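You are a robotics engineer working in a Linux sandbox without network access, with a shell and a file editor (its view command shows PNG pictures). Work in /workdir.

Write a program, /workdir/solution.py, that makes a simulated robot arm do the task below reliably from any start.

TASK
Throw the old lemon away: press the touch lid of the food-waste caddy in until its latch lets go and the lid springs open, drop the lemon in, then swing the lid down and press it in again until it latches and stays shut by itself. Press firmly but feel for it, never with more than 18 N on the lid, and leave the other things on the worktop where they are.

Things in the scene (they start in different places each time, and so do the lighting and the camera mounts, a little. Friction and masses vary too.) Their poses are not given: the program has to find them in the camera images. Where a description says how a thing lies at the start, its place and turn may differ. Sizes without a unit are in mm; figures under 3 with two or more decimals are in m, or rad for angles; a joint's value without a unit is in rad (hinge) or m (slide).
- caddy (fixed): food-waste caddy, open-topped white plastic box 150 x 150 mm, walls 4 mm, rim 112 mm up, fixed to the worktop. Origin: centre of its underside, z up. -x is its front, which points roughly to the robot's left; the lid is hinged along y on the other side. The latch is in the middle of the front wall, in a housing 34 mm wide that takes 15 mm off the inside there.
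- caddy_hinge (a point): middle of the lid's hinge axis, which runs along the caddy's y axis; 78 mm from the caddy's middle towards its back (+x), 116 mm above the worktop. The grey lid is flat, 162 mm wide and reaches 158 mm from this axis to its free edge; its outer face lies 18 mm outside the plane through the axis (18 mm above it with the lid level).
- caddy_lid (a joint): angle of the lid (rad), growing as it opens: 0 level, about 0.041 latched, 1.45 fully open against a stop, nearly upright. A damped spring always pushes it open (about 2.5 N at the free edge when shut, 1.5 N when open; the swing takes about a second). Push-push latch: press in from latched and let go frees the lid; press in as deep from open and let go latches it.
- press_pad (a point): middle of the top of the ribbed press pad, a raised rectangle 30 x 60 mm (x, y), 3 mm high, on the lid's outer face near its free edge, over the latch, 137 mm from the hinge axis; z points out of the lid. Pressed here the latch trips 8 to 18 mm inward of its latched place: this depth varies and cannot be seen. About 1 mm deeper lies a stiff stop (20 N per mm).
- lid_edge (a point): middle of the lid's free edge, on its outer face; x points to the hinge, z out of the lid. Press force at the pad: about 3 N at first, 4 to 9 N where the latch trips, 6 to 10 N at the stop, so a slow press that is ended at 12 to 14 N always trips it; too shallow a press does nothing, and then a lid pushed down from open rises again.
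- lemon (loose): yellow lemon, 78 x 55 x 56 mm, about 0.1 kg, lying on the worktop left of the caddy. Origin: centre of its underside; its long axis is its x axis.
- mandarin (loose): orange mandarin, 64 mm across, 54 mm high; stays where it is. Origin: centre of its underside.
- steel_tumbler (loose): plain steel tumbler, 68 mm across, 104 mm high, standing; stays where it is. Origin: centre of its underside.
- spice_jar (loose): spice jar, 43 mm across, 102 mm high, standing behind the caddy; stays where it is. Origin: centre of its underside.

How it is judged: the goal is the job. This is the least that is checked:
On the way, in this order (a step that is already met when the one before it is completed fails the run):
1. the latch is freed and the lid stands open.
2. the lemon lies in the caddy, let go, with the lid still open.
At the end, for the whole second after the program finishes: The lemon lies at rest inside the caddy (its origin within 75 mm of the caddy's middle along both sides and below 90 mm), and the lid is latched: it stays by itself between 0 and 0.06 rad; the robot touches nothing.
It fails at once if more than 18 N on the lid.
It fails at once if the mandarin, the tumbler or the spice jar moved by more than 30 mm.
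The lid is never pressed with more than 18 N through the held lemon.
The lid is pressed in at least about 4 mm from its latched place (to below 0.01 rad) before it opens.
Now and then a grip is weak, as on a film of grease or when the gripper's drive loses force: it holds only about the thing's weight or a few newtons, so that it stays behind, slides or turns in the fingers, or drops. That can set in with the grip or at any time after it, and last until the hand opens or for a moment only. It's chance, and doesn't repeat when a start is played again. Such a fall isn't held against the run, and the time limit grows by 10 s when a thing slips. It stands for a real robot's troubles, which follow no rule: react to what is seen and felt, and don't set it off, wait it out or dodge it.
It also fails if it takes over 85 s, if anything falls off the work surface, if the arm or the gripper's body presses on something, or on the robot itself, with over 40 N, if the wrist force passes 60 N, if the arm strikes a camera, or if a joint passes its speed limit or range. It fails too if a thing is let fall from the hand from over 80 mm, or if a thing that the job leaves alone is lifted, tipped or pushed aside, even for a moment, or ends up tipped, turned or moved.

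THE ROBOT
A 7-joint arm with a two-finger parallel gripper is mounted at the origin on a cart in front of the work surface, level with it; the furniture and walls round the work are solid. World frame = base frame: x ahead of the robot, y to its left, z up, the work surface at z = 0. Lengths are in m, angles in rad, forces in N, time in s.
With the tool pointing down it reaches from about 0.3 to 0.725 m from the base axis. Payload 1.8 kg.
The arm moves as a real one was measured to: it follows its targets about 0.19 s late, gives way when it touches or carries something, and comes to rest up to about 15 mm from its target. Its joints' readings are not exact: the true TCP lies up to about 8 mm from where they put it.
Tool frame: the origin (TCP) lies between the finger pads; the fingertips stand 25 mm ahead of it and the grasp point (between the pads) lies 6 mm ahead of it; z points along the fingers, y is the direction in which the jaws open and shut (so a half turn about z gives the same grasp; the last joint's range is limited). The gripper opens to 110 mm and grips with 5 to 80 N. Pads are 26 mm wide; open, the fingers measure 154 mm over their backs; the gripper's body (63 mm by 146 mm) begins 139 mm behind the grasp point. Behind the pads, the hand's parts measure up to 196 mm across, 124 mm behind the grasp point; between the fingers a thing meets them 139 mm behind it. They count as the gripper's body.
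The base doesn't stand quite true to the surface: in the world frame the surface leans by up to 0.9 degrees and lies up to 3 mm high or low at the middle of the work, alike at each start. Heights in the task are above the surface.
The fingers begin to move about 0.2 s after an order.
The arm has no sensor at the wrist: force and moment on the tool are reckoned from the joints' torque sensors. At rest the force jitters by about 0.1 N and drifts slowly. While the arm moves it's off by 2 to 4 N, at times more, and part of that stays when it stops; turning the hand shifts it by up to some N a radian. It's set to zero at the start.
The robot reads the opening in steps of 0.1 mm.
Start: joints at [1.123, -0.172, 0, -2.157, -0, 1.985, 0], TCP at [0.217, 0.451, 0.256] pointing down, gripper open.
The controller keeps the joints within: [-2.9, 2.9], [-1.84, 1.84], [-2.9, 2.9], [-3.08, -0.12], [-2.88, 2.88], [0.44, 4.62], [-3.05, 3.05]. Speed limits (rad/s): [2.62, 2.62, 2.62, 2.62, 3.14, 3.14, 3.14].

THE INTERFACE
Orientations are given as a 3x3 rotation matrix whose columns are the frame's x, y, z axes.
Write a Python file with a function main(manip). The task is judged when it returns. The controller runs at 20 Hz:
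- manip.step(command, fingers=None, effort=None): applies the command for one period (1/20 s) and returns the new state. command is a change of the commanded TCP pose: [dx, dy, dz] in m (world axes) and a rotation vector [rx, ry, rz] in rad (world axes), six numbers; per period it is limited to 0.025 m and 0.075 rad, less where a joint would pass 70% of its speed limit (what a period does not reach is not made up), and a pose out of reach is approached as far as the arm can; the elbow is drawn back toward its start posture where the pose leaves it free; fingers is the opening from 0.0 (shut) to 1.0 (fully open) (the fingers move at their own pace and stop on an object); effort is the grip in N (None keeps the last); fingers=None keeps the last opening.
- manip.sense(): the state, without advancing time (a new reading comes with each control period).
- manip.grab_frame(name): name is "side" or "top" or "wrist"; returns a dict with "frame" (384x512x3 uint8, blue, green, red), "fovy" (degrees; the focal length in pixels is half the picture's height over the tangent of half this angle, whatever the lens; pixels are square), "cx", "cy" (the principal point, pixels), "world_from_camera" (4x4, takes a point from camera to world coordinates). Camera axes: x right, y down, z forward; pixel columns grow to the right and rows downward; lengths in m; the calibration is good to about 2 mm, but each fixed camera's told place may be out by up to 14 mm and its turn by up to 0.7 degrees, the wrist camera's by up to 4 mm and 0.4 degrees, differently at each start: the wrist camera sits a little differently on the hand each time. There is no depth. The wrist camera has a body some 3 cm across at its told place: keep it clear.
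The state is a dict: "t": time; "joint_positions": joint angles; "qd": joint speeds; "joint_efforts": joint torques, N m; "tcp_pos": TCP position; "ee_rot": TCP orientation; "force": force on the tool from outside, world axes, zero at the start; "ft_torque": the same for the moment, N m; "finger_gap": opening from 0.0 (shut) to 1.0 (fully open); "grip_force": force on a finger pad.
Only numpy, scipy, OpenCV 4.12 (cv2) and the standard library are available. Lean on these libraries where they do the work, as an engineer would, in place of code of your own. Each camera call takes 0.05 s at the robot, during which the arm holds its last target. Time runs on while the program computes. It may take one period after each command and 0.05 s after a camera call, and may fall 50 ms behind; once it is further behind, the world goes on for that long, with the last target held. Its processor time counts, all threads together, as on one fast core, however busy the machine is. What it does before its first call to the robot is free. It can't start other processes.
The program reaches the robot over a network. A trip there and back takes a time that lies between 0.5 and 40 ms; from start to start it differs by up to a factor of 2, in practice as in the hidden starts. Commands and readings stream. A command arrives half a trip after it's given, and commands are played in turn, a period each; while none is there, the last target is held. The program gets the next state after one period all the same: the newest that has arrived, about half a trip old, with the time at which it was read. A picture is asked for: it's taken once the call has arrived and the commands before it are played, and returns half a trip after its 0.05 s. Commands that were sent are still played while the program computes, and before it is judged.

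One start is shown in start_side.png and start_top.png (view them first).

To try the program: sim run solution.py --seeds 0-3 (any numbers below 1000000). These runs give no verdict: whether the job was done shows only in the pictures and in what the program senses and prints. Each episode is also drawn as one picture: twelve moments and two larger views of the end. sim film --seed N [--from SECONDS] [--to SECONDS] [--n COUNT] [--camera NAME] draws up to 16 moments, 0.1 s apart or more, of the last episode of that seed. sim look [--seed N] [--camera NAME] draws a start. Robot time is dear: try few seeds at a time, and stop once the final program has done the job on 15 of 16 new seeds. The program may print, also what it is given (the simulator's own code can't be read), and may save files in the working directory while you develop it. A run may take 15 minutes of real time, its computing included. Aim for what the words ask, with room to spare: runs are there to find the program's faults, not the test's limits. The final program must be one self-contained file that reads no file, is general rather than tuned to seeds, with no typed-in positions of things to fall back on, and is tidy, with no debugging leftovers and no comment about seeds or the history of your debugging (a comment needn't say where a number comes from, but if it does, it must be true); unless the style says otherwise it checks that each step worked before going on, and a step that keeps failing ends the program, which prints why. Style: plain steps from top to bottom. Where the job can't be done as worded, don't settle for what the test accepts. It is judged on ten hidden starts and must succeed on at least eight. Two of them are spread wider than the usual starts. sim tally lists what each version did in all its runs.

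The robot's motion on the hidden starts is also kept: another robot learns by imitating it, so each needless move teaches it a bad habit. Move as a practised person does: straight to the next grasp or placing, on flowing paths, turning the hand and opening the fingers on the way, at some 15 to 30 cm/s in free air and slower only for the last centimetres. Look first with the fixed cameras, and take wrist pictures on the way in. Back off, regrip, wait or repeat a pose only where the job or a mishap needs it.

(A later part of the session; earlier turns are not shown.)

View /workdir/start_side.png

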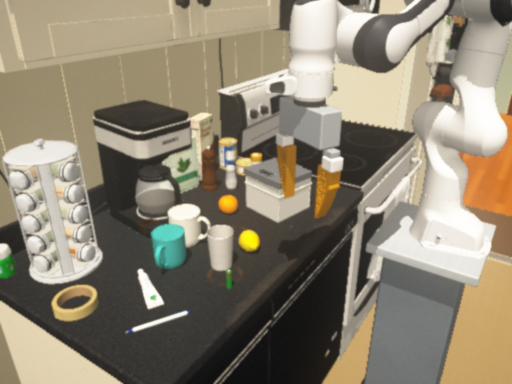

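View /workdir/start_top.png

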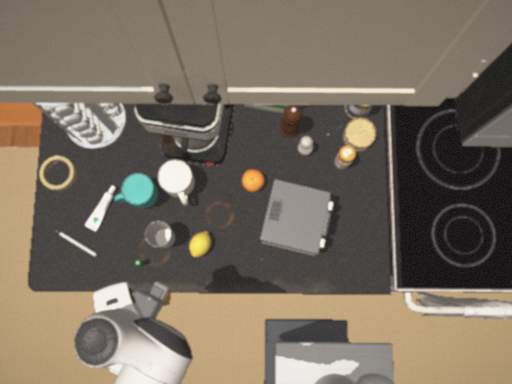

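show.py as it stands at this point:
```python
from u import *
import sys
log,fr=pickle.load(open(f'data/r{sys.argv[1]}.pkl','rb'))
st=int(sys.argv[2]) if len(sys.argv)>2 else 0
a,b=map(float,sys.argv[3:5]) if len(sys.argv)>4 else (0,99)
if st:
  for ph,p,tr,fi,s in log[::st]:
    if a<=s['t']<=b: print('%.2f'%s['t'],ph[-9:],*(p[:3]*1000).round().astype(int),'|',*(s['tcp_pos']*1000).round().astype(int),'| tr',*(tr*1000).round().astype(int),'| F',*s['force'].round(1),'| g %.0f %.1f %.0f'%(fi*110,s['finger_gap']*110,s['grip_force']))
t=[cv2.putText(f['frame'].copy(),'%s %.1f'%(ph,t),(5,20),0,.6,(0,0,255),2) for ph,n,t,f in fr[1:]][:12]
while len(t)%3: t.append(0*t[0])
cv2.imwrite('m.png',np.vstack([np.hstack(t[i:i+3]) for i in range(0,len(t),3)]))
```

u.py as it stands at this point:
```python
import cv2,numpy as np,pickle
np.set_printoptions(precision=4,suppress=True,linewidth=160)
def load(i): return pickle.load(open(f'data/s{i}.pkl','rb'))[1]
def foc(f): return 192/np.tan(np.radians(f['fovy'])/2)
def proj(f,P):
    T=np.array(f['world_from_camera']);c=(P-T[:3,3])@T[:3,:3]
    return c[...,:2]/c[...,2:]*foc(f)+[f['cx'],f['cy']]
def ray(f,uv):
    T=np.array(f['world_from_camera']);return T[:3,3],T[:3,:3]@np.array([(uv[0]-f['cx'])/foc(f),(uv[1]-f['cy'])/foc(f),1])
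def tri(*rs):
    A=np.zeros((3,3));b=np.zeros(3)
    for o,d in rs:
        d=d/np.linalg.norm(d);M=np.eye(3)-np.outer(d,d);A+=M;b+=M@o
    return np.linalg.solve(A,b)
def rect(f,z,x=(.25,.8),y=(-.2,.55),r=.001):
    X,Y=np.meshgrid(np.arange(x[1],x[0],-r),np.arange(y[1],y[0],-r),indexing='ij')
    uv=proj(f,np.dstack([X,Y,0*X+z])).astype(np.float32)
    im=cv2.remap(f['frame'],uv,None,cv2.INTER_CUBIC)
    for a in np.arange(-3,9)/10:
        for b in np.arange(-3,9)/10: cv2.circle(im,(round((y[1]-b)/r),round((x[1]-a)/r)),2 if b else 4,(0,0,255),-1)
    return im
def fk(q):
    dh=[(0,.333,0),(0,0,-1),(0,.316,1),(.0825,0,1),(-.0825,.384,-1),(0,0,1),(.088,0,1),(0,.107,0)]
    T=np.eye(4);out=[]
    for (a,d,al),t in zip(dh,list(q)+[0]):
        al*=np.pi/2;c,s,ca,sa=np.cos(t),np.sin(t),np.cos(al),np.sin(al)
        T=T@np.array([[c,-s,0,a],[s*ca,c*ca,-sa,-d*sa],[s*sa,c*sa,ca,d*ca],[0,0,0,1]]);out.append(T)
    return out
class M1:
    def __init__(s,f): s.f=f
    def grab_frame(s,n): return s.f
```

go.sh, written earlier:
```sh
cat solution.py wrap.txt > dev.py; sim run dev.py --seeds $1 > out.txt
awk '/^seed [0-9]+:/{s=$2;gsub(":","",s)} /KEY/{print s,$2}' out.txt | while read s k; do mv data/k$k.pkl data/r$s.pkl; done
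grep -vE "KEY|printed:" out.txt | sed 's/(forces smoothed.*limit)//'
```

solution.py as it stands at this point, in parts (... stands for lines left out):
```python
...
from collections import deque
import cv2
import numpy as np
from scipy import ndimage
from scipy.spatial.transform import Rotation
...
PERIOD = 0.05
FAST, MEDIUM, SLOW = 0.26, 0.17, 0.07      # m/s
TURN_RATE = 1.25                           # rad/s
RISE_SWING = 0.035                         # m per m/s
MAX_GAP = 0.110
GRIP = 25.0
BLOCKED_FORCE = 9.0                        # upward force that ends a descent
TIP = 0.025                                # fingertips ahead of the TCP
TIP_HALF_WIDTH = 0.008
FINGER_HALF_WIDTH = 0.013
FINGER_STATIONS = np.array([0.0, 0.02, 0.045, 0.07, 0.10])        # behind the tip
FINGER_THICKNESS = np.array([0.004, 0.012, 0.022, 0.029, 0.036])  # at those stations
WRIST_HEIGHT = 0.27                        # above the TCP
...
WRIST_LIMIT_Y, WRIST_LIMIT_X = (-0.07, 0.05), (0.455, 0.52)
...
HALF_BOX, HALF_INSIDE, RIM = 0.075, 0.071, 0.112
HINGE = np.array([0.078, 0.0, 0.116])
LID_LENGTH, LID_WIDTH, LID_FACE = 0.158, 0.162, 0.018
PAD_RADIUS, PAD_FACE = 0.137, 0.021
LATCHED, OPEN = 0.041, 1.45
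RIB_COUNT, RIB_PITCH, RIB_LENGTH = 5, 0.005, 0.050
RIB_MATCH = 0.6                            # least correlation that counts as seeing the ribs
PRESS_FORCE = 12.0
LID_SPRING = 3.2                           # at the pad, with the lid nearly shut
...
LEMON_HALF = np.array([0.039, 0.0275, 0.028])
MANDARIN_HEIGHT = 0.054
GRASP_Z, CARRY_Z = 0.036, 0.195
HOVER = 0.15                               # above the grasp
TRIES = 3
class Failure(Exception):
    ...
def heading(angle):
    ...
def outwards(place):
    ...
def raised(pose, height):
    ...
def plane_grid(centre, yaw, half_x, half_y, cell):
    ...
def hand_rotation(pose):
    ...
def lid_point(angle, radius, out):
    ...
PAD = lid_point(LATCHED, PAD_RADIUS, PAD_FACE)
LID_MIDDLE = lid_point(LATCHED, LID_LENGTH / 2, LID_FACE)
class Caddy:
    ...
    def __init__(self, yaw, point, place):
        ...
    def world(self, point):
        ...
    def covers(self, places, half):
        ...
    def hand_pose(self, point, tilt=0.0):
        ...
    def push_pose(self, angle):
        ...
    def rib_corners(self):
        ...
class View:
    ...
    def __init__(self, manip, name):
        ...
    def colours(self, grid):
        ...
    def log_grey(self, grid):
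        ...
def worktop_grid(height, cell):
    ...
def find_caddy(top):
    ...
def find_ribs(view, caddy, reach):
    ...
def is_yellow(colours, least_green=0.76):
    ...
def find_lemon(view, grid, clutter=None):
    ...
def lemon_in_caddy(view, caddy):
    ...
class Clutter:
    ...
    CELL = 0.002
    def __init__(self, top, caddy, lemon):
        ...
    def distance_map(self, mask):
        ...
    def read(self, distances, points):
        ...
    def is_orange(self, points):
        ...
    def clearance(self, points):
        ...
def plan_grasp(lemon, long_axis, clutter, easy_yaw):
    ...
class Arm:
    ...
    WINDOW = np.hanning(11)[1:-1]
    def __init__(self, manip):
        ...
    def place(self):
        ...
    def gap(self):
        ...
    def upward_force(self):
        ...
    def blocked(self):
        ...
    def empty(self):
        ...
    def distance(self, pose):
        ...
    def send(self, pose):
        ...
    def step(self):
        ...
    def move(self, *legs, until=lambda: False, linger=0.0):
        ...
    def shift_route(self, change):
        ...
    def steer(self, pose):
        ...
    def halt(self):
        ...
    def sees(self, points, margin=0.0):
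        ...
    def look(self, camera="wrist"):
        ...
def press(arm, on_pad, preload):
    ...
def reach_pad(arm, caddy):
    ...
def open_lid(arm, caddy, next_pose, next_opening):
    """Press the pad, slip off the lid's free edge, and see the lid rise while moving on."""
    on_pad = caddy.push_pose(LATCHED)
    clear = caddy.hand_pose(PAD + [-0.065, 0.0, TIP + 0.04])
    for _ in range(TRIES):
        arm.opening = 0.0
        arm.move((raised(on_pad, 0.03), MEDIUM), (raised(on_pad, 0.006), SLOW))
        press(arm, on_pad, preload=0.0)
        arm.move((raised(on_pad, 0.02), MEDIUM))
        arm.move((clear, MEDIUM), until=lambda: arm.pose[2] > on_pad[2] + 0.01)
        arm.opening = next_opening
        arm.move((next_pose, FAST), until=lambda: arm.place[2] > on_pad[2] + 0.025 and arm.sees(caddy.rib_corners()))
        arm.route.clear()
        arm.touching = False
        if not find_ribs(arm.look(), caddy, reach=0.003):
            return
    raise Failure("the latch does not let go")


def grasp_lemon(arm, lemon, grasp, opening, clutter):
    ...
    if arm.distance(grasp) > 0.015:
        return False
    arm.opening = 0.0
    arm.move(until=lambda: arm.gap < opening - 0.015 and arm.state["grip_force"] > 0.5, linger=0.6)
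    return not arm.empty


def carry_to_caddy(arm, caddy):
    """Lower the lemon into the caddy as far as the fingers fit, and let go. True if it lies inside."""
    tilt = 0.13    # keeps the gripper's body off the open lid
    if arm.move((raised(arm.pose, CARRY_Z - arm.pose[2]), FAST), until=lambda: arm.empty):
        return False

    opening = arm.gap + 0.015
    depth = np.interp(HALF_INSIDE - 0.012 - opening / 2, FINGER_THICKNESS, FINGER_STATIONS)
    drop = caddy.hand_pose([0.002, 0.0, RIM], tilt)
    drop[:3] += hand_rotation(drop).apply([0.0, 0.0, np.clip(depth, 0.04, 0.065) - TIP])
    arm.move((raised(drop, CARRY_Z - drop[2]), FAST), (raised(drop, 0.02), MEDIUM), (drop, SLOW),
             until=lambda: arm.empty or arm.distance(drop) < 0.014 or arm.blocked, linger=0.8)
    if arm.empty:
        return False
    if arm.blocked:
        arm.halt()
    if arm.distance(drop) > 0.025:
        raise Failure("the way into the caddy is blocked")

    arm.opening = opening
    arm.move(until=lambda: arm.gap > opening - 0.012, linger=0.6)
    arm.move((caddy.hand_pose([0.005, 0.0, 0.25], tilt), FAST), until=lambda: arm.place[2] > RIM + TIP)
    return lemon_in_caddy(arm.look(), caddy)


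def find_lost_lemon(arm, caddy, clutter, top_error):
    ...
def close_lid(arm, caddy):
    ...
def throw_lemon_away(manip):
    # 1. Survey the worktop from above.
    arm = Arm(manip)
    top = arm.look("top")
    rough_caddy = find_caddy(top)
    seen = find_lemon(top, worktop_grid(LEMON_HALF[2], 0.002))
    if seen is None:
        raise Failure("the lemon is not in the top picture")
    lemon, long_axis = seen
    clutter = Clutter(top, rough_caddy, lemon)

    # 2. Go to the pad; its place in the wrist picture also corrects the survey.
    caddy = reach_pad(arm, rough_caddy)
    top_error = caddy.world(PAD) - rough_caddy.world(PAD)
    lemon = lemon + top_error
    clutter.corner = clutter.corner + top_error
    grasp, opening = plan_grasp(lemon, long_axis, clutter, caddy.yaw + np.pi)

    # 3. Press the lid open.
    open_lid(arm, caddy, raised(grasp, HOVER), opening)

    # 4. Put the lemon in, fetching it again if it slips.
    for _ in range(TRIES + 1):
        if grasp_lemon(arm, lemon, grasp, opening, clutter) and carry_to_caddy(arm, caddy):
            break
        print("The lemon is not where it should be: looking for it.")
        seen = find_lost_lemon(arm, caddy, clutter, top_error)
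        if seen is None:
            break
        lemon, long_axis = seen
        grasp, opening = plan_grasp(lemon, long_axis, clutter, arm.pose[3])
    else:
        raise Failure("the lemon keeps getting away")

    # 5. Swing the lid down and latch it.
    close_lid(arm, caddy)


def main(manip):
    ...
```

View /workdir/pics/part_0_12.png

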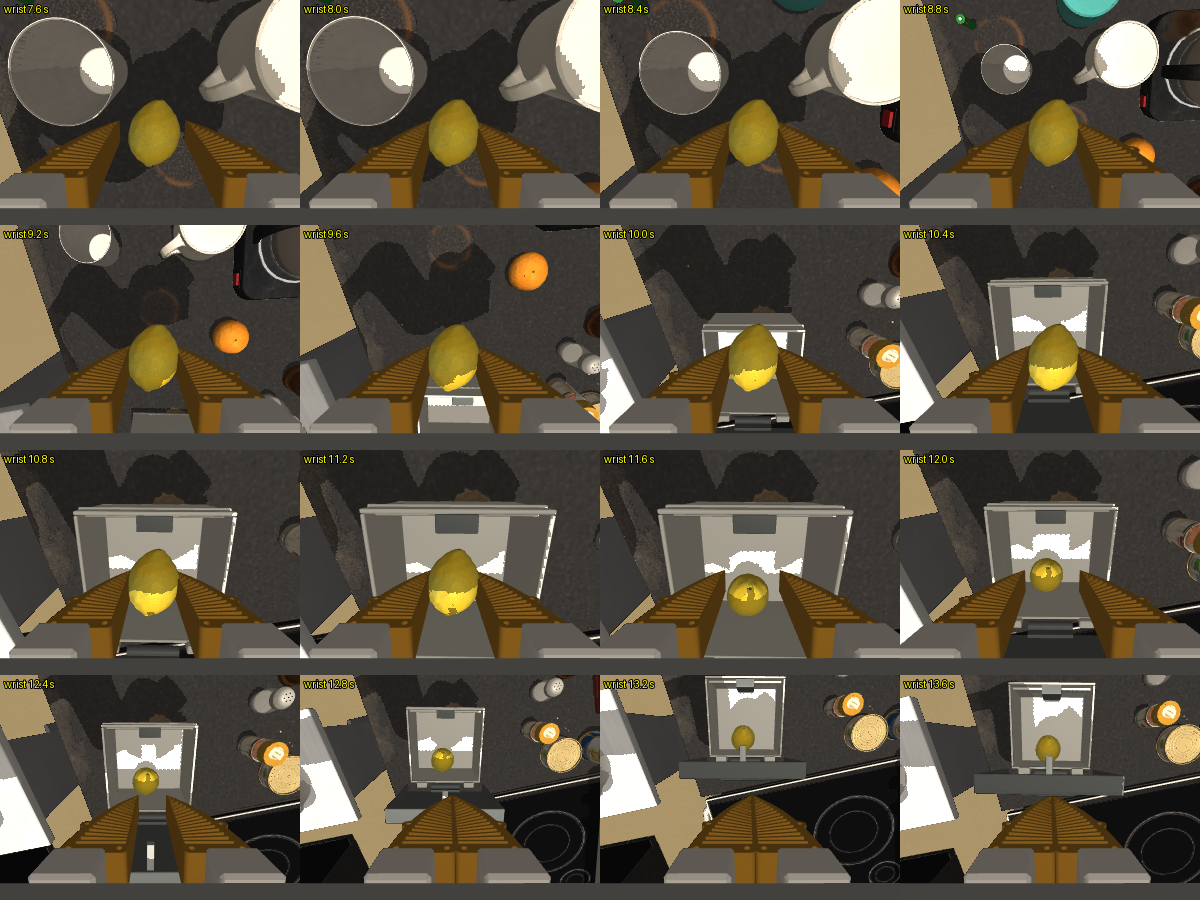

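```bash
cd /workdir; python3 - <<'E'
s=open('solution.py').read()
a='''        arm.move((next_pose, FAST), until=lambda: arm.place[2] > on_pad[2] + 0.025 and arm.sees(caddy.rib_corners()))'''
assert a in s
s=s.replace(a,'''        arm.move((next_pose, FAST), until=lambda: arm.distance(on_pad) > 0.045 and arm.sees(caddy.rib_corners()))''')
open('solution.py','w').write(s)
E
cat > inj.txt <<'E'
_step=_M.step
def _st(s,c,fingers=None,effort=None):
    d=s.__dict__;ph=s._ph()
    if ph!=d.get('last'): d[ph]=d.get(ph,0)+1
    d['last']=ph
    if ph=='carry_to_caddy' and 'n' not in d:
        p=s.log[-1][4]['tcp_pos'];d.setdefault('p0',p)
        if MODE=='A' or np.linalg.norm((p-d['p0'])[:2])>DIST: d['n']=(14 if MODE=='A' else 4)
    if d.get('n',0)>0: d['n']-=1;fingers=.58
    r=_step(s,c,fingers,effort)
    if MODE=='A' and ph.endswith('press') and d[ph]==1 and r['tcp_pos'][2]<.172: r=dict(r,force=r['force']+[0,0,15])
    return r
_M.step=_st
E
sed -i "s/a=_sys._getframe(1).f_locals\['self'\]/a=_sys._getframe(1).f_locals.get('self') or _sys._getframe(2).f_locals['self']/" wrap.txt
sed 's/cat solution.py wrap.txt/(cat solution.py wrap.txt inj.txt; echo "$2")/' go.sh > goi.sh
bash goi.sh 5 "MODE='A'"; bash goi.sh 10,18 "MODE='B';DIST=.03"; bash goi.sh 6 "MODE='B';DIST=.10"; python3 summ.py 5 10 18 6; python3 show.py 5 5 | cut -c1-110
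```

```text
seed 5: ran (27.52 s)
  peaks : {'wrist_N': 14.19, 'joint_speed': 0.25}
    The lemon is not where it should be: looking for it.
    Done: the lemon is in the caddy and the lid is latched.
seed 5 drawn, picture: /workdir/pics/film_39_5.png
1 run
seed 10: ran (14.5 s, 0.07 s of it while the program computed)
  peaks : {'wrist_N': 14.21, 'joint_speed': 0.21}
    The lemon is not where it should be: looking for it.
    Stopped: the lemon is lost from sight.
seed 18: ran (24.39 s)
  peaks : {'wrist_N': 52.65, 'joint_speed': 0.26}
    The lemon is not where it should be: looking for it.
    The lemon is not where it should be: looking for it.
    The lemon is not where it should be: looking for it.
    The lemon is not where it should be: looking for it.
    Stopped: the lemon keeps getting away.
seed 10 drawn, picture: /workdir/pics/film_41_10.png
seed 18 drawn, picture: /workdir/pics/film_41_18.png
2 run
seed 6: ran (22.51 s, 0.05 s of it while the program computed)
  peaks : {'wrist_N': 19.49, 'joint_speed': 0.37}
    The lemon is not where it should be: looking for it.
    The lemon is not where it should be: looking for it.
    The lemon is not where it should be: looking for it.
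    The lemon is not where it should be: looking for it.
    Stopped: the lemon keeps getting away.
seed 6 drawn, picture: /workdir/pics/film_42_6.png
1 run
5: n12 ribs 0.81 err [ 9. -4.] 2 open [0.8, 0.36] shut [(0.44, 8), (0.89, 1)] lem [3. 1.] dev 4 gap 64-51 minG 0 | tare 1.2 zmin 149 | tare 3.2 zmin 149
10: n11 ribs 0.83 err [  1. -15.] 0 open [0.37] shut [] lem [3. 2.] dev 8 gap 51-28 minG 0 | tare 1.4 zmin 152
18: n20 ribs 0.84 err [  2. -22.] 0 open [0.13] shut [] lem [199. -45.] dev 208 gap 50-28 minG 0 | tare 0.9 zmin 152
6: n26 ribs 0.81 err [ 4. -4.] -2 open [0.3] shut [] lem [121. 157.] dev 199 gap 50-32 minG 0 | tare 1.1 zmin 152
0.20 reach_pad 217 451 257 | 217 451 257 | tr 0 0 0 | F -0.1 -0.1 0.1 | g 110 110.0 0
0.45 reach_pad 233 429 256 | 218 451 257 | tr 0 0 0 | F -0.6 0.8 0.4 | g 110 110.0 0
0.70 reach_pad 272 378 253 | 241 432 254 | tr 0 0 0 | F -0.7 1.4 0.6 | g 110 110.0 0
0.95 reach_pad 311 327 251 | 286 378 251 | tr 0 0 0 | F 1.1 -0.1 0.4 | g 110 110.0 0
1.20 reach_pad 350 275 248 | 325 322 251 | tr 0 0 0 | F 0.7 0.6 -0.2 | g 110 110.0 0
1.45 reach_pad 389 223 246 | 361 268 249 | tr -1 0 0 | F 0.5 0.1 0.7 | g 110 110.0 0
1.70 reach_pad 428 171 243 | 396 214 246 | tr -1 -1 0 | F -0.8 0.9 -0.6 | g 110 110.0 0
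1.95 reach_pad 467 119 240 | 428 161 244 | tr -1 -1 0 | F -1.6 -0.6 0.6 | g 110 110.0 0
2.20 reach_pad 500 69 235 | 464 108 242 | tr 0 0 0 | F -1.2 1.0 -0.9 | g 110 110.0 0
2.53 open_lid 503 36 215 | 501 49 230 | tr 2 1 -1 | F -0.3 -1.4 1.7 | g 0 110.0 0
2.78 open_lid 507 27 191 | 508 31 214 | tr 2 2 -2 | F -0.3 -0.5 1.7 | g 0 54.5 0
3.03 lid/press 507 27 178 | 511 24 190 | tr -1 3 -3 | F 0.2 -1.9 1.0 | g 0 0.6 0
3.28 lid/press 507 27 167 | 508 27 176 | tr -2 4 -3 | F -0.8 -1.8 0.8 | g 0 0.4 0
3.53 open_lid 507 27 161 | 507 28 166 | tr -2 4 -3 | F -0.7 -0.7 1.4 | g 0 0.4 1
3.78 open_lid 508 29 181 | 507 29 165 | tr -2 4 -3 | F -1.2 -2.0 1.6 | g 0 0.4 1
4.03 open_lid 513 59 198 | 510 34 175 | tr -2 4 -3 | F -0.1 -3.2 -0.2 | g 77 3.5 0
4.28 open_lid 521 104 201 | 515 65 194 | tr -2 4 -3 | F -0.7 -3.0 -0.3 | g 77 74.4 0
4.62 open_lid 526 137 189 | 521 116 198 | tr -2 4 -3 | F 0.7 -2.6 1.4 | g 0 74.0 0
4.87 open_lid 520 102 191 | 519 133 186 | tr -1 4 -3 | F -0.8 0.4 -0.4 | g 0 2.7 0
5.12 open_lid 513 60 195 | 526 100 186 | tr 0 4 -2 | F -0.1 0.8 0.1 | g 0 0.4 0
5.37 open_lid 508 29 193 | 527 55 190 | tr -4 5 1 | F 0.8 -0.9 -0.0 | g 0 0.4 0
5.62 lid/press 507 27 180 | 516 31 190 | tr -11 6 3 | F 1.1 -2.8 -0.2 | g 0 0.4 0
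5.87 lid/press 507 27 169 | 503 32 181 | tr -12 5 3 | F 0.4 -1.0 1.5 | g 0 0.4 0
6.12 lid/press 507 27 158 | 499 31 172 | tr -10 2 3 | F 0.9 -0.7 0.6 | g 0 0.4 0
6.37 lid/press 507 27 147 | 499 29 165 | tr -10 2 3 | F -0.4 0.3 3.6 | g 0 0.4 1
6.62 lid/press 507 27 137 | 499 30 158 | tr -10 2 3 | F -1.0 -0.1 4.8 | g 0 0.4 2
6.87 lid/press 505 27 129 | 499 31 151 | tr -10 2 3 | F -1.4 -0.2 7.6 | g 0 0.4 3
7.12 lid/press 504 27 124 | 499 31 149 | tr -10 2 3 | F -3.0 0.3 12.9 | g 0 0.4 6
7.37 open_lid 504 27 130 | 499 31 149 | tr -10 2 3 | F -3.3 -0.1 13.9 | g 0 0.4 7
7.62 open_lid 506 27 166 | 499 31 151 | tr -10 2 3 | F -3.0 -0.4 4.1 | g 0 0.4 3
7.87 open_lid 510 44 193 | 499 30 170 | tr -10 2 3 | F -0.7 -2.3 -2.0 | g 77 0.4 0
8.12 open_lid 517 84 203 | 505 46 195 | tr -10 2 3 | F -1.9 -2.1 -0.1 | g 77 55.9 0
8.53 asp_lemon 526 136 190 | 514 112 205 | tr -9 2 3 | F 0.3 -1.9 0.9 | g 77 77.0 0
8.78 asp_lemon 530 154 154 | 518 139 190 | tr -6 2 2 | F -1.5 -1.6 1.6 | g 77 77.0 0
9.03 asp_lemon 532 155 111 | 529 156 155 | tr -5 1 2 | F -1.2 -0.2 1.6 | g 77 77.0 0
9.28 asp_lemon 532 155 71 | 533 158 109 | tr -5 0 2 | F -0.1 -1.3 2.1 | g 77 77.0 0
9.53 asp_lemon 532 155 47 | 531 157 69 | tr -5 -1 2 | F 0.1 -2.2 0.5 | g 77 77.0 0
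9.78 asp_lemon 532 155 36 | 529 155 47 | tr -4 -2 2 | F 0.0 -0.8 1.1 | g 77 77.0 0
10.03 asp_lemon 532 155 36 | 528 154 40 | tr -2 -1 2 | F 0.3 -1.2 0.3 | g 0 77.0 0
10.28 _to_caddy 532 155 36 | 529 153 40 | tr 0 -1 1 | F 0.5 -0.9 -0.3 | g 64 50.5 25
10.53 _to_caddy 532 155 63 | 529 153 40 | tr 1 0 0 | F 0.5 -0.9 -0.2 | g 64 60.3 0
10.78 _to_caddy 532 155 127 | 532 154 60 | tr 1 0 0 | F -1.5 -1.4 -1.3 | g 64 63.8 0
11.03 _to_caddy 531 151 184 | 534 154 129 | tr 1 0 0 | F -0.3 -1.1 0.0 | g 0 63.8 0
11.28 _to_caddy 523 104 195 | 533 147 189 | tr 1 0 0 | F -0.2 0.9 0.9 | g 0 28.4 0
11.53 ost_lemon 514 57 195 | 528 100 196 | tr 0 0 0 | F -0.8 1.2 -0.9 | g 78 3.5 0
11.86 ost_lemon 513 52 195 | 525 54 190 | tr -5 1 1 | F -1.1 -0.6 -0.7 | g 78 77.5 0
12.11 ost_lemon 513 52 195 | 520 57 192 | tr -9 1 3 | F 1.3 -1.2 -0.7 | g 78 78.0 0
12.43 asp_lemon 516 69 194 | 516 57 195 | tr -11 0 3 | F 0.6 -1.5 -1.2 | g 77 77.6 0
12.68 asp_lemon 527 127 187 | 513 74 195 | tr -11 0 3 | F 0.1 -4.4 -0.2 | g 77 77.0 0
13.02 asp_lemon 532 154 160 | 516 141 187 | tr -9 0 2 | F -1.2 -1.1 0.2 | g 77 77.0 0
13.27 asp_lemon 532 155 118 | 527 151 162 | tr -6 -1 2 | F -0.7 -2.1 0.8 | g 77 77.0 0
13.52 asp_lemon 532 155 76 | 533 153 117 | tr -5 0 2 | F -0.9 -0.6 0.1 | g 77 77.0 0
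13.77 asp_lemon 532 155 50 | 532 154 75 | tr -6 0 2 | F 0.7 -0.7 0.1 | g 77 77.0 0
14.02 asp_lemon 532 155 37 | 529 154 49 | tr -5 1 2 | F 0.2 -1.1 1.7 | g 77 77.0 0
14.27 asp_lemon 532 155 36 | 528 154 40 | tr -3 1 2 | F 0.2 -0.7 0.7 | g 0 77.0 0
14.52 asp_lemon 532 155 36 | 529 154 40 | tr -1 2 1 | F -0.6 -0.5 0.2 | g 0 50.5 25
14.77 _to_caddy 532 155 53 | 529 154 40 | tr 0 2 0 | F -0.8 -1.0 1.1 | g 0 50.5 25
15.02 _to_caddy 532 155 114 | 532 154 51 | tr 0 3 0 | F -0.9 -0.4 -3.2 | g 0 50.5 25
15.27 _to_caddy 532 154 175 | 533 153 111 | tr 0 3 0 | F -0.5 -0.3 -2.8 | g 0 50.5 25
15.52 _to_caddy 525 116 195 | 533 149 179 | tr 0 3 0 | F -0.8 -0.5 0.0 | g 0 50.5 25
15.77 _to_caddy 514 52 195 | 528 115 195 | tr 0 3 0 | F -0.5 1.3 -0.0 | g 0 50.5 25
16.02 _to_caddy 503 -10 194 | 526 47 190 | tr -1 3 1 | F 0.8 -0.0 -1.7 | g 0 50.5 25
16.27 _to_caddy 499 -37 169 | 514 -15 188 | tr -4 4 2 | F -0.1 -0.6 -0.5 | g 0 50.5 25
16.52 _to_caddy 499 -37 127 | 504 -34 165 | tr -7 3 3 | F 0.4 -1.9 1.0 | g 0 50.5 25
16.77 _to_caddy 499 -37 93 | 496 -31 125 | tr -8 2 3 | F -1.3 -2.8 1.6 | g 0 50.5 25
17.02 _to_caddy 499 -37 79 | 492 -34 92 | tr -5 0 3 | F -1.1 -0.8 -0.7 | g 0 50.5 25
17.27 _to_caddy 499 -37 77 | 492 -36 80 | tr -2 -1 3 | F 0.3 0.9 -1.1 | g 66 50.5 25
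17.52 _to_caddy 499 -37 81 | 494 -37 80 | tr 1 -1 3 | F -0.4 0.5 -0.9 | g 66 65.4 0
17.77 _to_caddy 498 -36 129 | 498 -36 84 | tr 2 -1 3 | F -0.9 -0.2 -3.6 | g 66 65.5 0
18.02 _to_caddy 497 -36 194 | 498 -38 128 | tr 2 -1 3 | F -0.2 -1.0 -2.7 | g 66 65.5 0
18.35 close_lid 496 -37 254 | 498 -39 215 | tr 1 -1 3 | F -0.6 0.9 -0.8 | g 0 65.5 0
18.60 close_lid 493 -55 308 | 495 -42 260 | tr 1 -1 3 | F 0.1 0.9 -1.6 | g 0 4.2 0
18.85 close_lid 486 -96 328 | 497 -63 313 | tr 1 0 3 | F 0.0 1.5 -0.4 | g 0 0.4 0
19.10 close_lid 479 -131 314 | 490 -107 332 | tr -1 0 3 | F -0.3 0.3 -0.4 | g 0 0.4 0
19.35 close_lid 479 -136 282 | 480 -139 315 | tr -2 1 2 | F 0.8 -0.1 0.6 | g 0 0.4 0
19.60 close_lid 484 -104 275 | 480 -137 284 | tr -2 1 2 | F 0.2 -2.4 -0.5 | g 0 0.4 0
19.85 close_lid 491 -63 268 | 486 -110 275 | tr -2 1 2 | F -2.8 -5.1 0.0 | g 0 0.4 1
20.10 close_lid 498 -26 250 | 491 -70 269 | tr -2 1 2 | F -1.1 -4.7 -0.7 | g 0 0.4 1
20.35 close_lid 503 4 221 | 495 -31 252 | tr -2 1 2 | F -0.3 -4.8 1.1 | g 0 0.4 1
20.60 close_lid 506 21 198 | 501 -4 223 | tr -2 1 2 | F 0.1 -4.7 2.6 | g 0 0.4 1
20.85 lid/press 507 27 184 | 503 13 199 | tr -2 1 2 | F 0.2 -3.7 3.5 | g 0 0.4 1
21.10 lid/press 507 26 174 | 504 17 188 | tr -2 1 2 | F 0.0 -2.5 3.1 | g 0 0.4 1
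21.35 lid/press 506 26 164 | 505 19 181 | tr -2 1 2 | F -0.4 -1.5 4.2 | g 0 0.4 1
21.60 lid/press 506 26 154 | 505 21 172 | tr -2 1 2 | F -0.7 -1.4 4.9 | g 0 0.4 2
21.85 close_lid 506 26 166 | 505 23 165 | tr -2 1 2 | F 0.3 -0.2 2.4 | g 0 0.4 1
22.10 close_lid 505 16 202 | 507 22 170 | tr -2 1 2 | F -0.3 -0.9 -0.4 | g 0 0.4 1
22.35 close_lid 503 4 222 | 507 13 201 | tr -2 1 2 | F -0.0 -1.6 1.0 | g 0 0.4 0
22.68 close_lid 503 5 222 | 508 3 225 | tr -2 1 2 | F -1.6 -0.8 1.0 | g 0 0.4 1
22.93 close_lid 505 15 206 | 508 3 225 | tr -2 1 2 | F -1.2 -1.4 2.0 | g 0 0.4 1
23.18 close_lid 507 26 190 | 506 11 213 | tr -2 1 2 | F 0.8 -3.1 3.3 | g 0 0.4 1
23.43 lid/press 507 26 178 | 507 20 195 | tr -2 1 2 | F 0.8 -0.8 3.3 | g 0 0.4 1
23.68 lid/press 507 26 167 | 508 23 185 | tr -2 1 2 | F -1.3 -1.2 3.2 | g 0 0.4 1
23.93 lid/press 507 26 157 | 508 25 176 | tr -2 1 2 | F -0.7 -0.1 3.3 | g 0 0.4 1
24.18 lid/press 507 26 147 | 509 26 165 | tr -2 1 2 | F -0.6 -0.2 5.0 | g 0 0.4 1
24.43 lid/press 505 26 138 | 509 27 157 | tr -2 1 2 | F -1.1 1.5 5.8 | g 0 0.4 2
24.68 lid/press 503 26 130 | 509 27 152 | tr -2 1 2 | F -0.3 0.8 7.3 | g 0 0.4 3
24.93 lid/press 501 26 125 | 509 28 149 | tr -2 1 2 | F -1.2 0.7 10.9 | g 0 0.4 6
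25.18 close_lid 501 26 127 | 509 28 149 | tr -2 1 2 | F -0.8 0.4 13.2 | g 0 0.4 7
25.43 close_lid 505 26 158 | 509 28 150 | tr -2 1 2 | F -0.6 0.1 5.8 | g 0 0.4 3
25.68 close_lid 506 18 198 | 508 26 165 | tr -2 1 2 | F 0.6 0.4 -0.8 | g 0 0.4 0
25.93 close_lid 503 5 221 | 507 17 198 | tr -2 1 2 | F -0.1 -0.1 0.2 | g 0 0.4 0
```

View /workdir/pics/film_41_10.png

View /workdir/pics/film_41_18.png

View /workdir/pics/film_42_6.png

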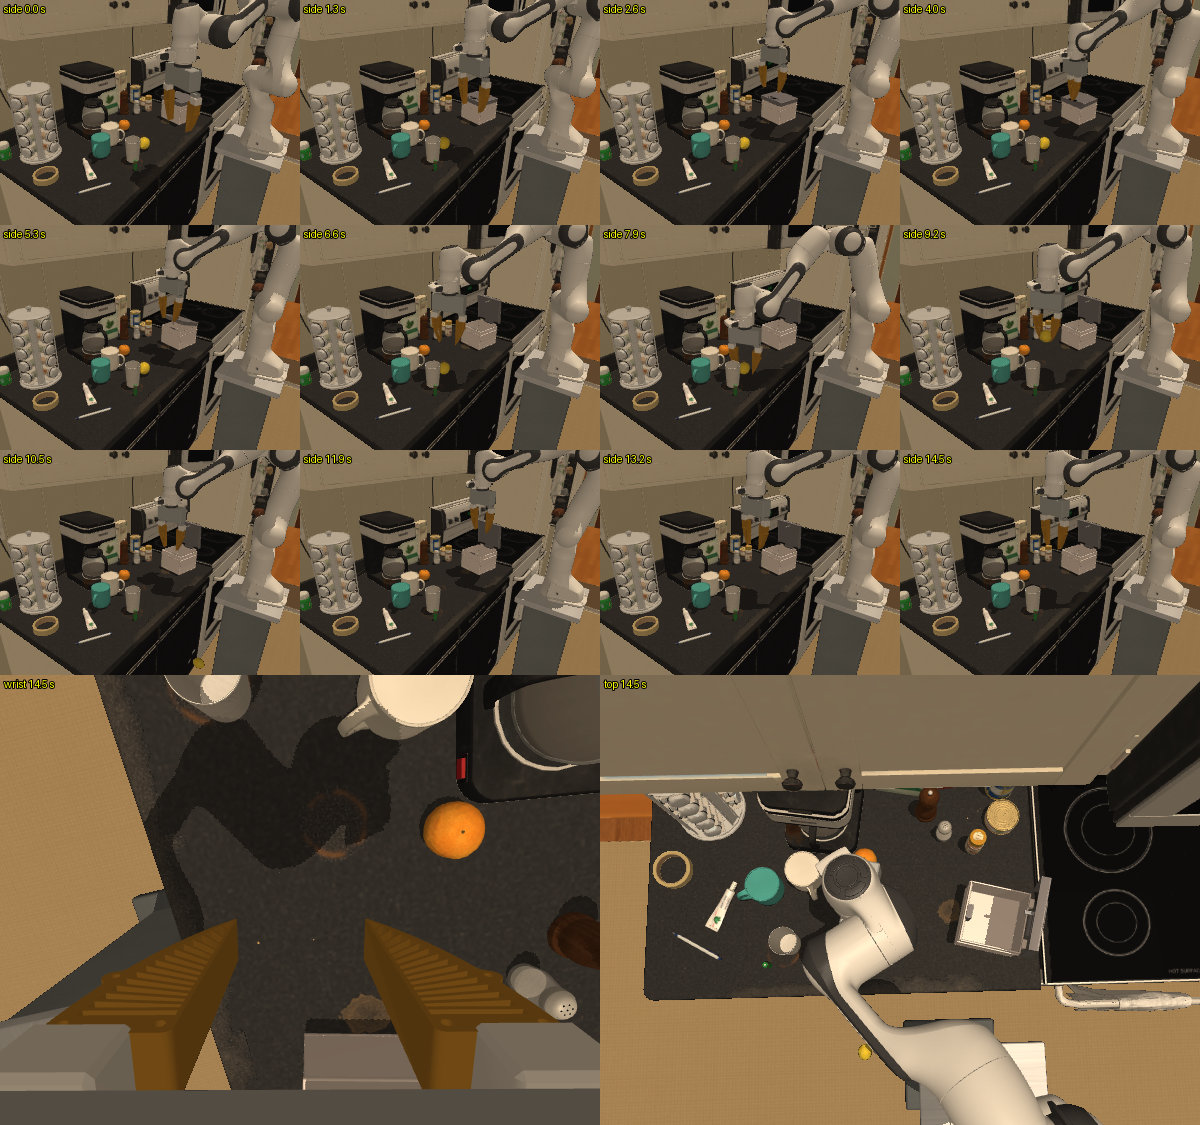

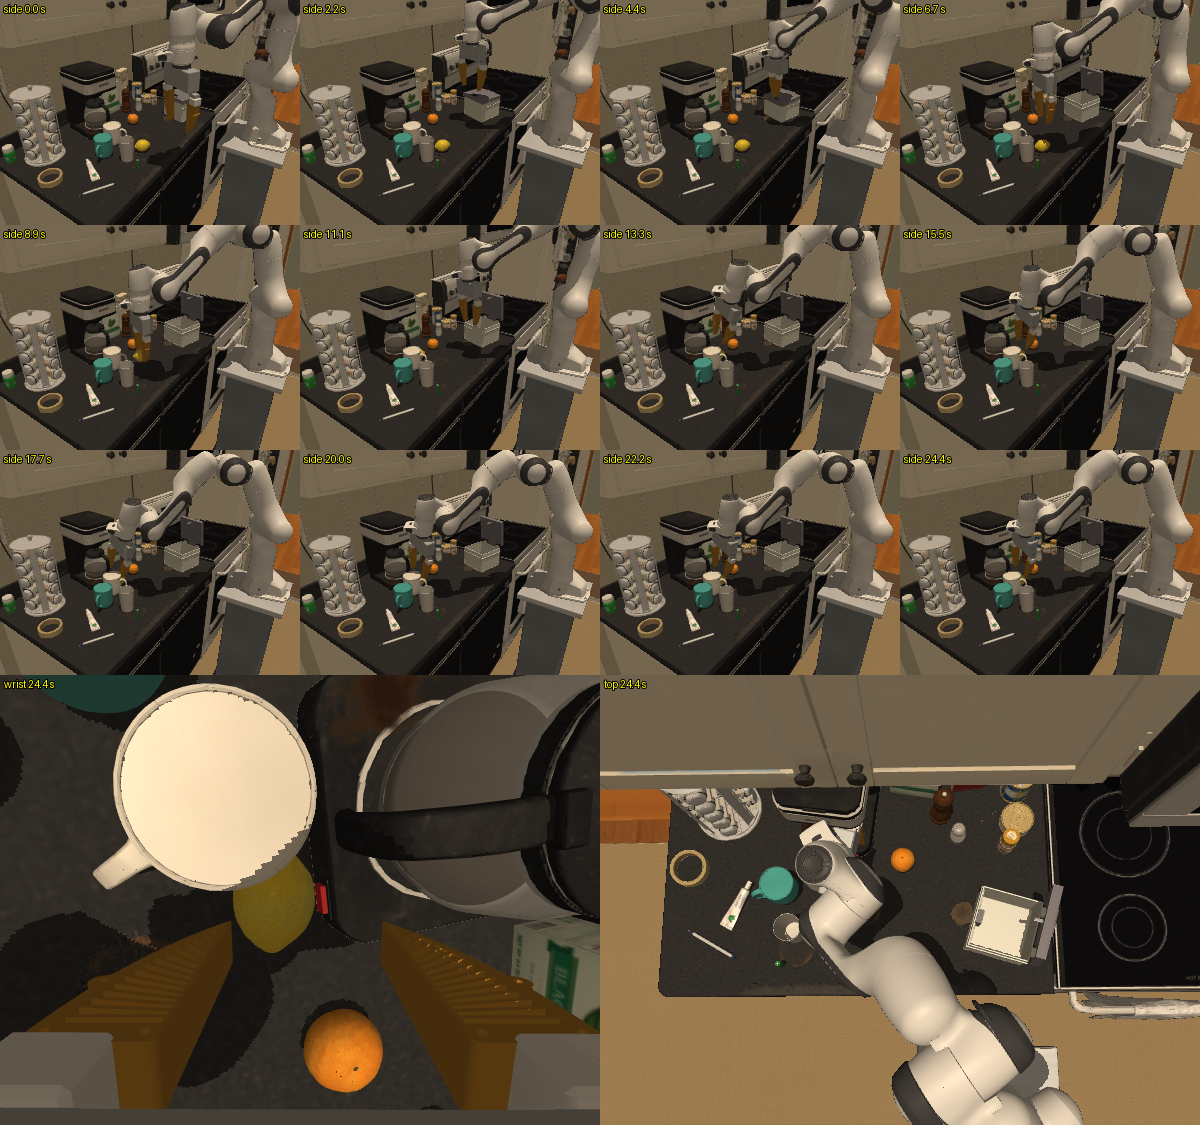

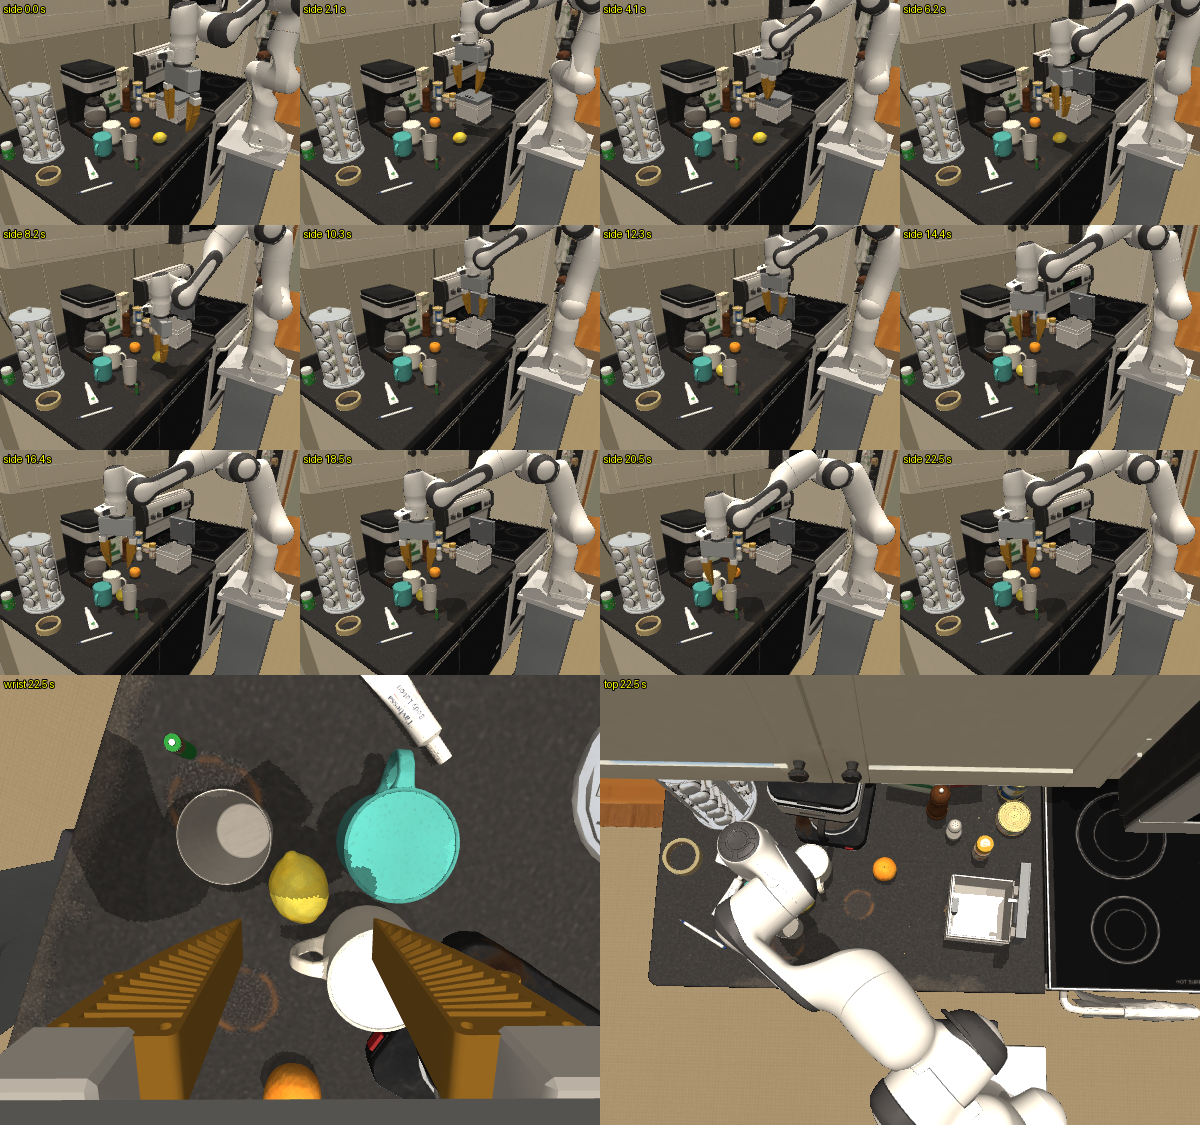

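```bash
cd /workdir; python3 show.py 18 3 11 20 | cut -c1-110; python3 - <<'E'
from u import *
import solution as S
for sd in (18,6):
    log,fr=pickle.load(open(f'data/r{sd}.pkl','rb'))
    V=[S.View(M1(f[3]),'') for f in fr];c0=S.find_caddy(V[1]);c=S.find_ribs(V[2],c0,.04);G=S.worktop_grid(.028,.002)
    cl=S.Clutter(V[1],c0,S.find_lemon(V[1],G)[0]);cl.corner=cl.corner+c.world(S.PAD)-c0.world(S.PAD)
    for f,v in list(zip(fr,V))[5:]:
        r=S.find_lemon(v,G,cl);o=''
        if r:
            g,gap=S.plan_grasp(*r,cl,1.4);o=(np.degrees(g[3]),cl.clearance(g[:3]+S.hand_rotation(g).apply([(x,s*(gap/2+t),.025-st) for st,t in zip(S.FINGER_STATIONS,S.FINGER_THICKNESS) for x in(-.013,0,.013) for s in(-1,1)])))
        print(sd,f[0],f[1],round(f[2],1),r and r[0],o)
E
```

```text
11.10 ost_lemon 443 119 195 | 442 125 194 | tr -11 -3 3 | F 1.1 -0.2 -0.2 | g 78 78.0 0
11.41 asp_lemon 443 119 195 | 443 122 194 | tr -11 -4 3 | F -0.3 -0.2 -0.6 | g 79 78.0 0
11.56 asp_lemon 449 127 195 | 443 121 195 | tr -10 -5 3 | F -0.4 0.2 -0.4 | g 79 78.0 0
11.71 asp_lemon 467 150 195 | 443 123 195 | tr -10 -5 3 | F -0.2 -1.8 -0.3 | g 79 78.4 0
11.86 asp_lemon 491 181 195 | 449 132 198 | tr -10 -5 3 | F -1.6 -1.9 -0.2 | g 79 78.5 0
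12.01 asp_lemon 515 212 195 | 467 155 204 | tr -10 -5 3 | F -2.5 -2.0 -0.4 | g 79 78.5 0
12.16 asp_lemon 539 242 196 | 491 185 205 | tr -10 -5 3 | F -0.6 -2.6 0.3 | g 79 78.5 0
12.31 asp_lemon 563 273 196 | 516 218 203 | tr -10 -5 3 | F -0.5 -2.0 0.1 | g 79 78.5 0
12.46 asp_lemon 587 304 196 | 541 253 200 | tr -10 -5 3 | F -0.4 -1.3 -0.3 | g 79 78.5 0
12.61 asp_lemon 609 333 194 | 564 284 199 | tr -10 -5 2 | F -0.9 -1.2 -2.7 | g 79 78.5 0
12.83 asp_lemon 620 348 181 | 587 323 195 | tr -9 -6 2 | F -3.5 -2.5 0.5 | g 79 78.4 2
12.98 asp_lemon 623 351 158 | 591 337 185 | tr -7 -7 2 | F -9.1 -2.8 4.5 | g 79 78.4 5
13.13 asp_lemon 625 353 132 | 594 345 173 | tr -4 -9 5 | F -14.5 -1.6 5.7 | g 79 78.3 7
13.28 asp_lemon 626 355 107 | 603 350 154 | tr 1 -8 5 | F -12.5 0.8 5.4 | g 79 78.4 7
13.43 asp_lemon 626 355 83 | 607 352 127 | tr 5 -8 5 | F -2.6 0.3 0.9 | g 79 78.4 1
13.58 asp_lemon 626 355 66 | 618 348 100 | tr 8 -7 6 | F 1.0 -1.9 -0.2 | g 79 78.5 0
13.73 asp_lemon 626 344 85 | 627 346 87 | tr 9 -6 6 | F -14.8 -4.6 16.3 | g 79 78.5 12
13.88 ost_lemon 626 344 89 | 627 349 89 | tr 9 -7 5 | F -6.4 -1.0 3.0 | g 79 78.5 4
14.03 ost_lemon 626 344 112 | 627 348 90 | tr 9 -8 5 | F -4.9 -0.1 -0.0 | g 79 78.5 3
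14.18 ost_lemon 626 344 150 | 630 347 100 | tr 9 -8 5 | F -5.2 0.5 -7.5 | g 79 78.5 6
14.33 ost_lemon 626 344 182 | 621 341 108 | tr 9 -8 5 | F 3.9 3.0 -22.4 | g 79 78.4 9
14.48 ost_lemon 626 344 194 | 614 337 111 | tr 11 -6 7 | F 4.0 4.7 -34.4 | g 79 78.4 15
14.63 ost_lemon 626 344 195 | 609 335 113 | tr 15 -4 19 | F 2.3 4.9 -37.8 | g 79 78.3 17
14.78 ost_lemon 626 344 195 | 605 334 114 | tr 20 -1 20 | F 2.3 3.4 -44.5 | g 79 78.3 19
14.93 ost_lemon 626 344 195 | 604 334 115 | tr 20 2 20 | F -1.8 0.9 -41.7 | g 79 78.3 19
15.08 ost_lemon 626 344 195 | 603 334 115 | tr 20 5 20 | F -3.1 -0.6 -40.2 | g 79 78.3 19
15.23 ost_lemon 626 344 195 | 603 334 115 | tr 20 8 20 | F -4.0 -1.5 -40.2 | g 79 78.3 19
15.38 ost_lemon 626 344 195 | 603 334 115 | tr 20 11 20 | F -4.4 -3.3 -40.3 | g 79 78.3 19
15.62 ost_lemon 626 344 195 | 602 334 115 | tr 20 14 20 | F -5.3 -3.9 -39.5 | g 79 78.3 19
15.77 ost_lemon 626 344 195 | 602 334 115 | tr 20 17 20 | F -5.6 -4.8 -38.7 | g 79 78.3 19
16.07 asp_lemon 626 345 194 | 602 334 115 | tr 20 20 20 | F -5.7 -6.0 -37.8 | g 83 78.3 18
16.23 asp_lemon 624 348 182 | 600 335 115 | tr 20 20 20 | F -7.8 -9.0 -34.5 | g 83 82.1 17
16.38 asp_lemon 624 349 158 | 599 336 114 | tr 20 20 20 | F -11.3 -9.9 -29.1 | g 83 83.1 15
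16.52 asp_lemon 624 349 133 | 600 337 113 | tr 20 20 20 | F -12.1 -11.1 -20.7 | g 83 83.2 11
16.68 asp_lemon 624 349 107 | 604 343 111 | tr 20 20 20 | F -10.4 -7.4 -12.9 | g 83 83.2 8
16.82 asp_lemon 624 349 83 | 615 354 107 | tr 20 20 20 | F -18.1 -6.8 -1.4 | g 83 83.2 9
16.98 asp_lemon 624 349 66 | 620 363 102 | tr 20 18 20 | F -9.4 -1.9 0.8 | g 83 83.3 4
17.12 asp_lemon 624 349 56 | 628 363 93 | tr 20 14 20 | F -5.2 -1.7 1.9 | g 83 83.3 1
17.27 asp_lemon 631 362 85 | 631 363 85 | tr 19 11 19 | F -11.8 -5.2 12.4 | g 83 83.4 11
17.43 ost_lemon 631 362 89 | 631 363 88 | tr 19 11 19 | F -6.1 -6.4 -1.8 | g 83 83.4 6
17.57 ost_lemon 631 362 113 | 631 363 89 | tr 19 11 19 | F -6.7 -5.7 -2.7 | g 83 83.4 6
17.73 ost_lemon 631 362 150 | 631 363 97 | tr 19 11 19 | F -5.8 -6.5 -7.9 | g 83 83.4 3
17.88 ost_lemon 631 362 182 | 629 362 100 | tr 19 11 19 | F 11.6 3.4 -34.6 | g 83 83.3 17
18.02 ost_lemon 631 362 194 | 625 359 102 | tr 20 11 20 | F 12.5 2.9 -48.1 | g 83 83.3 23
18.18 ost_lemon 631 362 195 | 622 358 103 | tr 20 12 20 | F 7.7 0.2 -48.9 | g 83 83.3 25
18.32 ost_lemon 631 362 195 | 620 358 103 | tr 20 13 20 | F 6.9 -0.3 -48.6 | g 83 83.3 24
18.48 ost_lemon 631 362 195 | 620 358 103 | tr 20 15 20 | F 6.7 -1.1 -47.6 | g 83 83.3 24
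18.62 ost_lemon 631 362 195 | 620 358 103 | tr 20 16 20 | F 6.4 -2.1 -47.3 | g 83 83.3 24
18.77 ost_lemon 631 362 195 | 620 358 103 | tr 20 18 20 | F 5.5 -2.7 -47.4 | g 83 83.3 24
18.93 ost_lemon 631 362 195 | 620 358 103 | tr 20 19 20 | F 5.4 -2.8 -47.4 | g 83 83.3 24
19.15 ost_lemon 631 362 195 | 619 357 103 | tr 20 20 20 | F 5.4 -3.0 -46.9 | g 83 83.3 24
19.30 ost_lemon 631 362 195 | 619 357 103 | tr 20 20 20 | F 4.9 -3.1 -46.6 | g 83 83.3 24
19.53 asp_lemon 629 359 195 | 619 357 103 | tr 20 20 20 | F 5.4 -3.3 -46.9 | g 90 83.3 24
19.68 asp_lemon 623 349 189 | 617 359 102 | tr 20 19 20 | F 0.6 -5.4 -42.8 | g 90 88.3 21
19.83 asp_lemon 620 344 170 | 615 359 102 | tr 20 16 20 | F -1.8 0.0 -39.8 | g 90 89.7 20
18 find_lost_lemon wrist 10.3 None 
18 find_lost_lemon top 10.3 [0.6198 0.3686 0.028 ] (np.float64(95.0), np.float32(-0.0026041346))
18 find_lost_lemon wrist 10.8 None 
18 find_lost_lemon top 10.8 [0.6201 0.372  0.028 ] (np.float64(100.0), np.float32(-0.0032535992))
18 find_lost_lemon wrist 11.2 None 
18 find_lost_lemon top 11.2 [0.6201 0.372  0.028 ] (np.float64(100.0), np.float32(-0.0031453974))
18 grasp_lemon wrist 12.7 [0.6259 0.3555 0.028 ] (np.float64(80.0), np.float32(-0.0041758004))
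18 find_lost_lemon wrist 15.4 [0.6235 0.3496 0.028 ] (np.float64(75.0), np.float32(-0.00032539188))
18 find_lost_lemon wrist 15.8 [0.6237 0.3492 0.028 ] (np.float64(75.0), np.float32(-0.0004153224))
18 grasp_lemon wrist 15.8 [0.6239 0.3489 0.028 ] (np.float64(75.0), np.float32(-0.001154739))
18 find_lost_lemon wrist 19.0 [0.6203 0.3436 0.028 ] (np.float64(70.0), np.float32(0.0026373975))
18 find_lost_lemon wrist 19.3 [0.6201 0.3437 0.028 ] (np.float64(75.0), np.float32(0.0035082137))
18 grasp_lemon wrist 19.8 [0.6201 0.3434 0.028 ] (np.float64(70.0), np.float32(0.0028989087))
18 find_lost_lemon wrist 22.7 [0.6178 0.3457 0.028 ] (np.float64(75.0), np.float32(0.005044183))
18 find_lost_lemon wrist 23.0 [0.6178 0.3458 0.028 ] (np.float64(75.0), np.float32(0.004977702))
6 find_lost_lemon wrist 10.1 None 
6 find_lost_lemon top 10.1 [0.4832 0.4289 0.028 ] (np.float64(145.0), np.float32(0.012785052))
6 find_lost_lemon wrist 10.6 None 
6 find_lost_lemon top 10.6 [0.4944 0.4805 0.028 ] (np.float64(0.0), np.float32(0.014162654))
6 find_lost_lemon wrist 11.0 None 
6 find_lost_lemon top 11.0 [0.5    0.4578 0.028 ] (np.float64(0.0), np.float32(0.008508971))
6 find_lost_lemon wrist 11.4 None 
6 find_lost_lemon top 11.4 [0.5057 0.463  0.028 ] (np.float64(0.0), np.float32(0.0028048316))
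6 find_lost_lemon wrist 11.8 None 
6 find_lost_lemon top 11.8 [0.5034 0.4591 0.028 ] (np.float64(0.0), np.float32(0.005197036))
6 find_lost_lemon wrist 12.2 None 
6 find_lost_lemon top 12.2 [0.5032 0.4591 0.028 ] (np.float64(0.0), np.float32(0.0053891577))
6 grasp_lemon wrist 14.3 [0.5142 0.4581 0.028 ] (np.float64(115.0), np.float32(-0.012235591))
6 find_lost_lemon wrist 16.1 [0.5141 0.4567 0.028 ] (np.float64(115.0), np.float32(-0.011107953))
6 find_lost_lemon wrist 16.5 [0.5147 0.4563 0.028 ] (np.float64(115.0), np.float32(-0.010544055))
6 grasp_lemon wrist 16.5 [0.5146 0.4564 0.028 ] (np.float64(115.0), np.float32(-0.010606118))
6 find_lost_lemon wrist 18.4 [0.5142 0.4564 0.028 ] (np.float64(115.0), np.float32(-0.010680213))
6 find_lost_lemon wrist 18.8 [0.5147 0.4563 0.028 ] (np.float64(115.0), np.float32(-0.010520175))
6 grasp_lemon wrist 18.8 [0.5148 0.4565 0.028 ] (np.float64(115.0), np.float32(-0.0106020635))
6 find_lost_lemon wrist 20.8 [0.5143 0.4565 0.028 ] (np.float64(115.0), np.float32(-0.010721389))
6 find_lost_lemon wrist 21.1 [0.5146 0.4564 0.028 ] (np.float64(115.0), np.float32(-0.0105935065))
```

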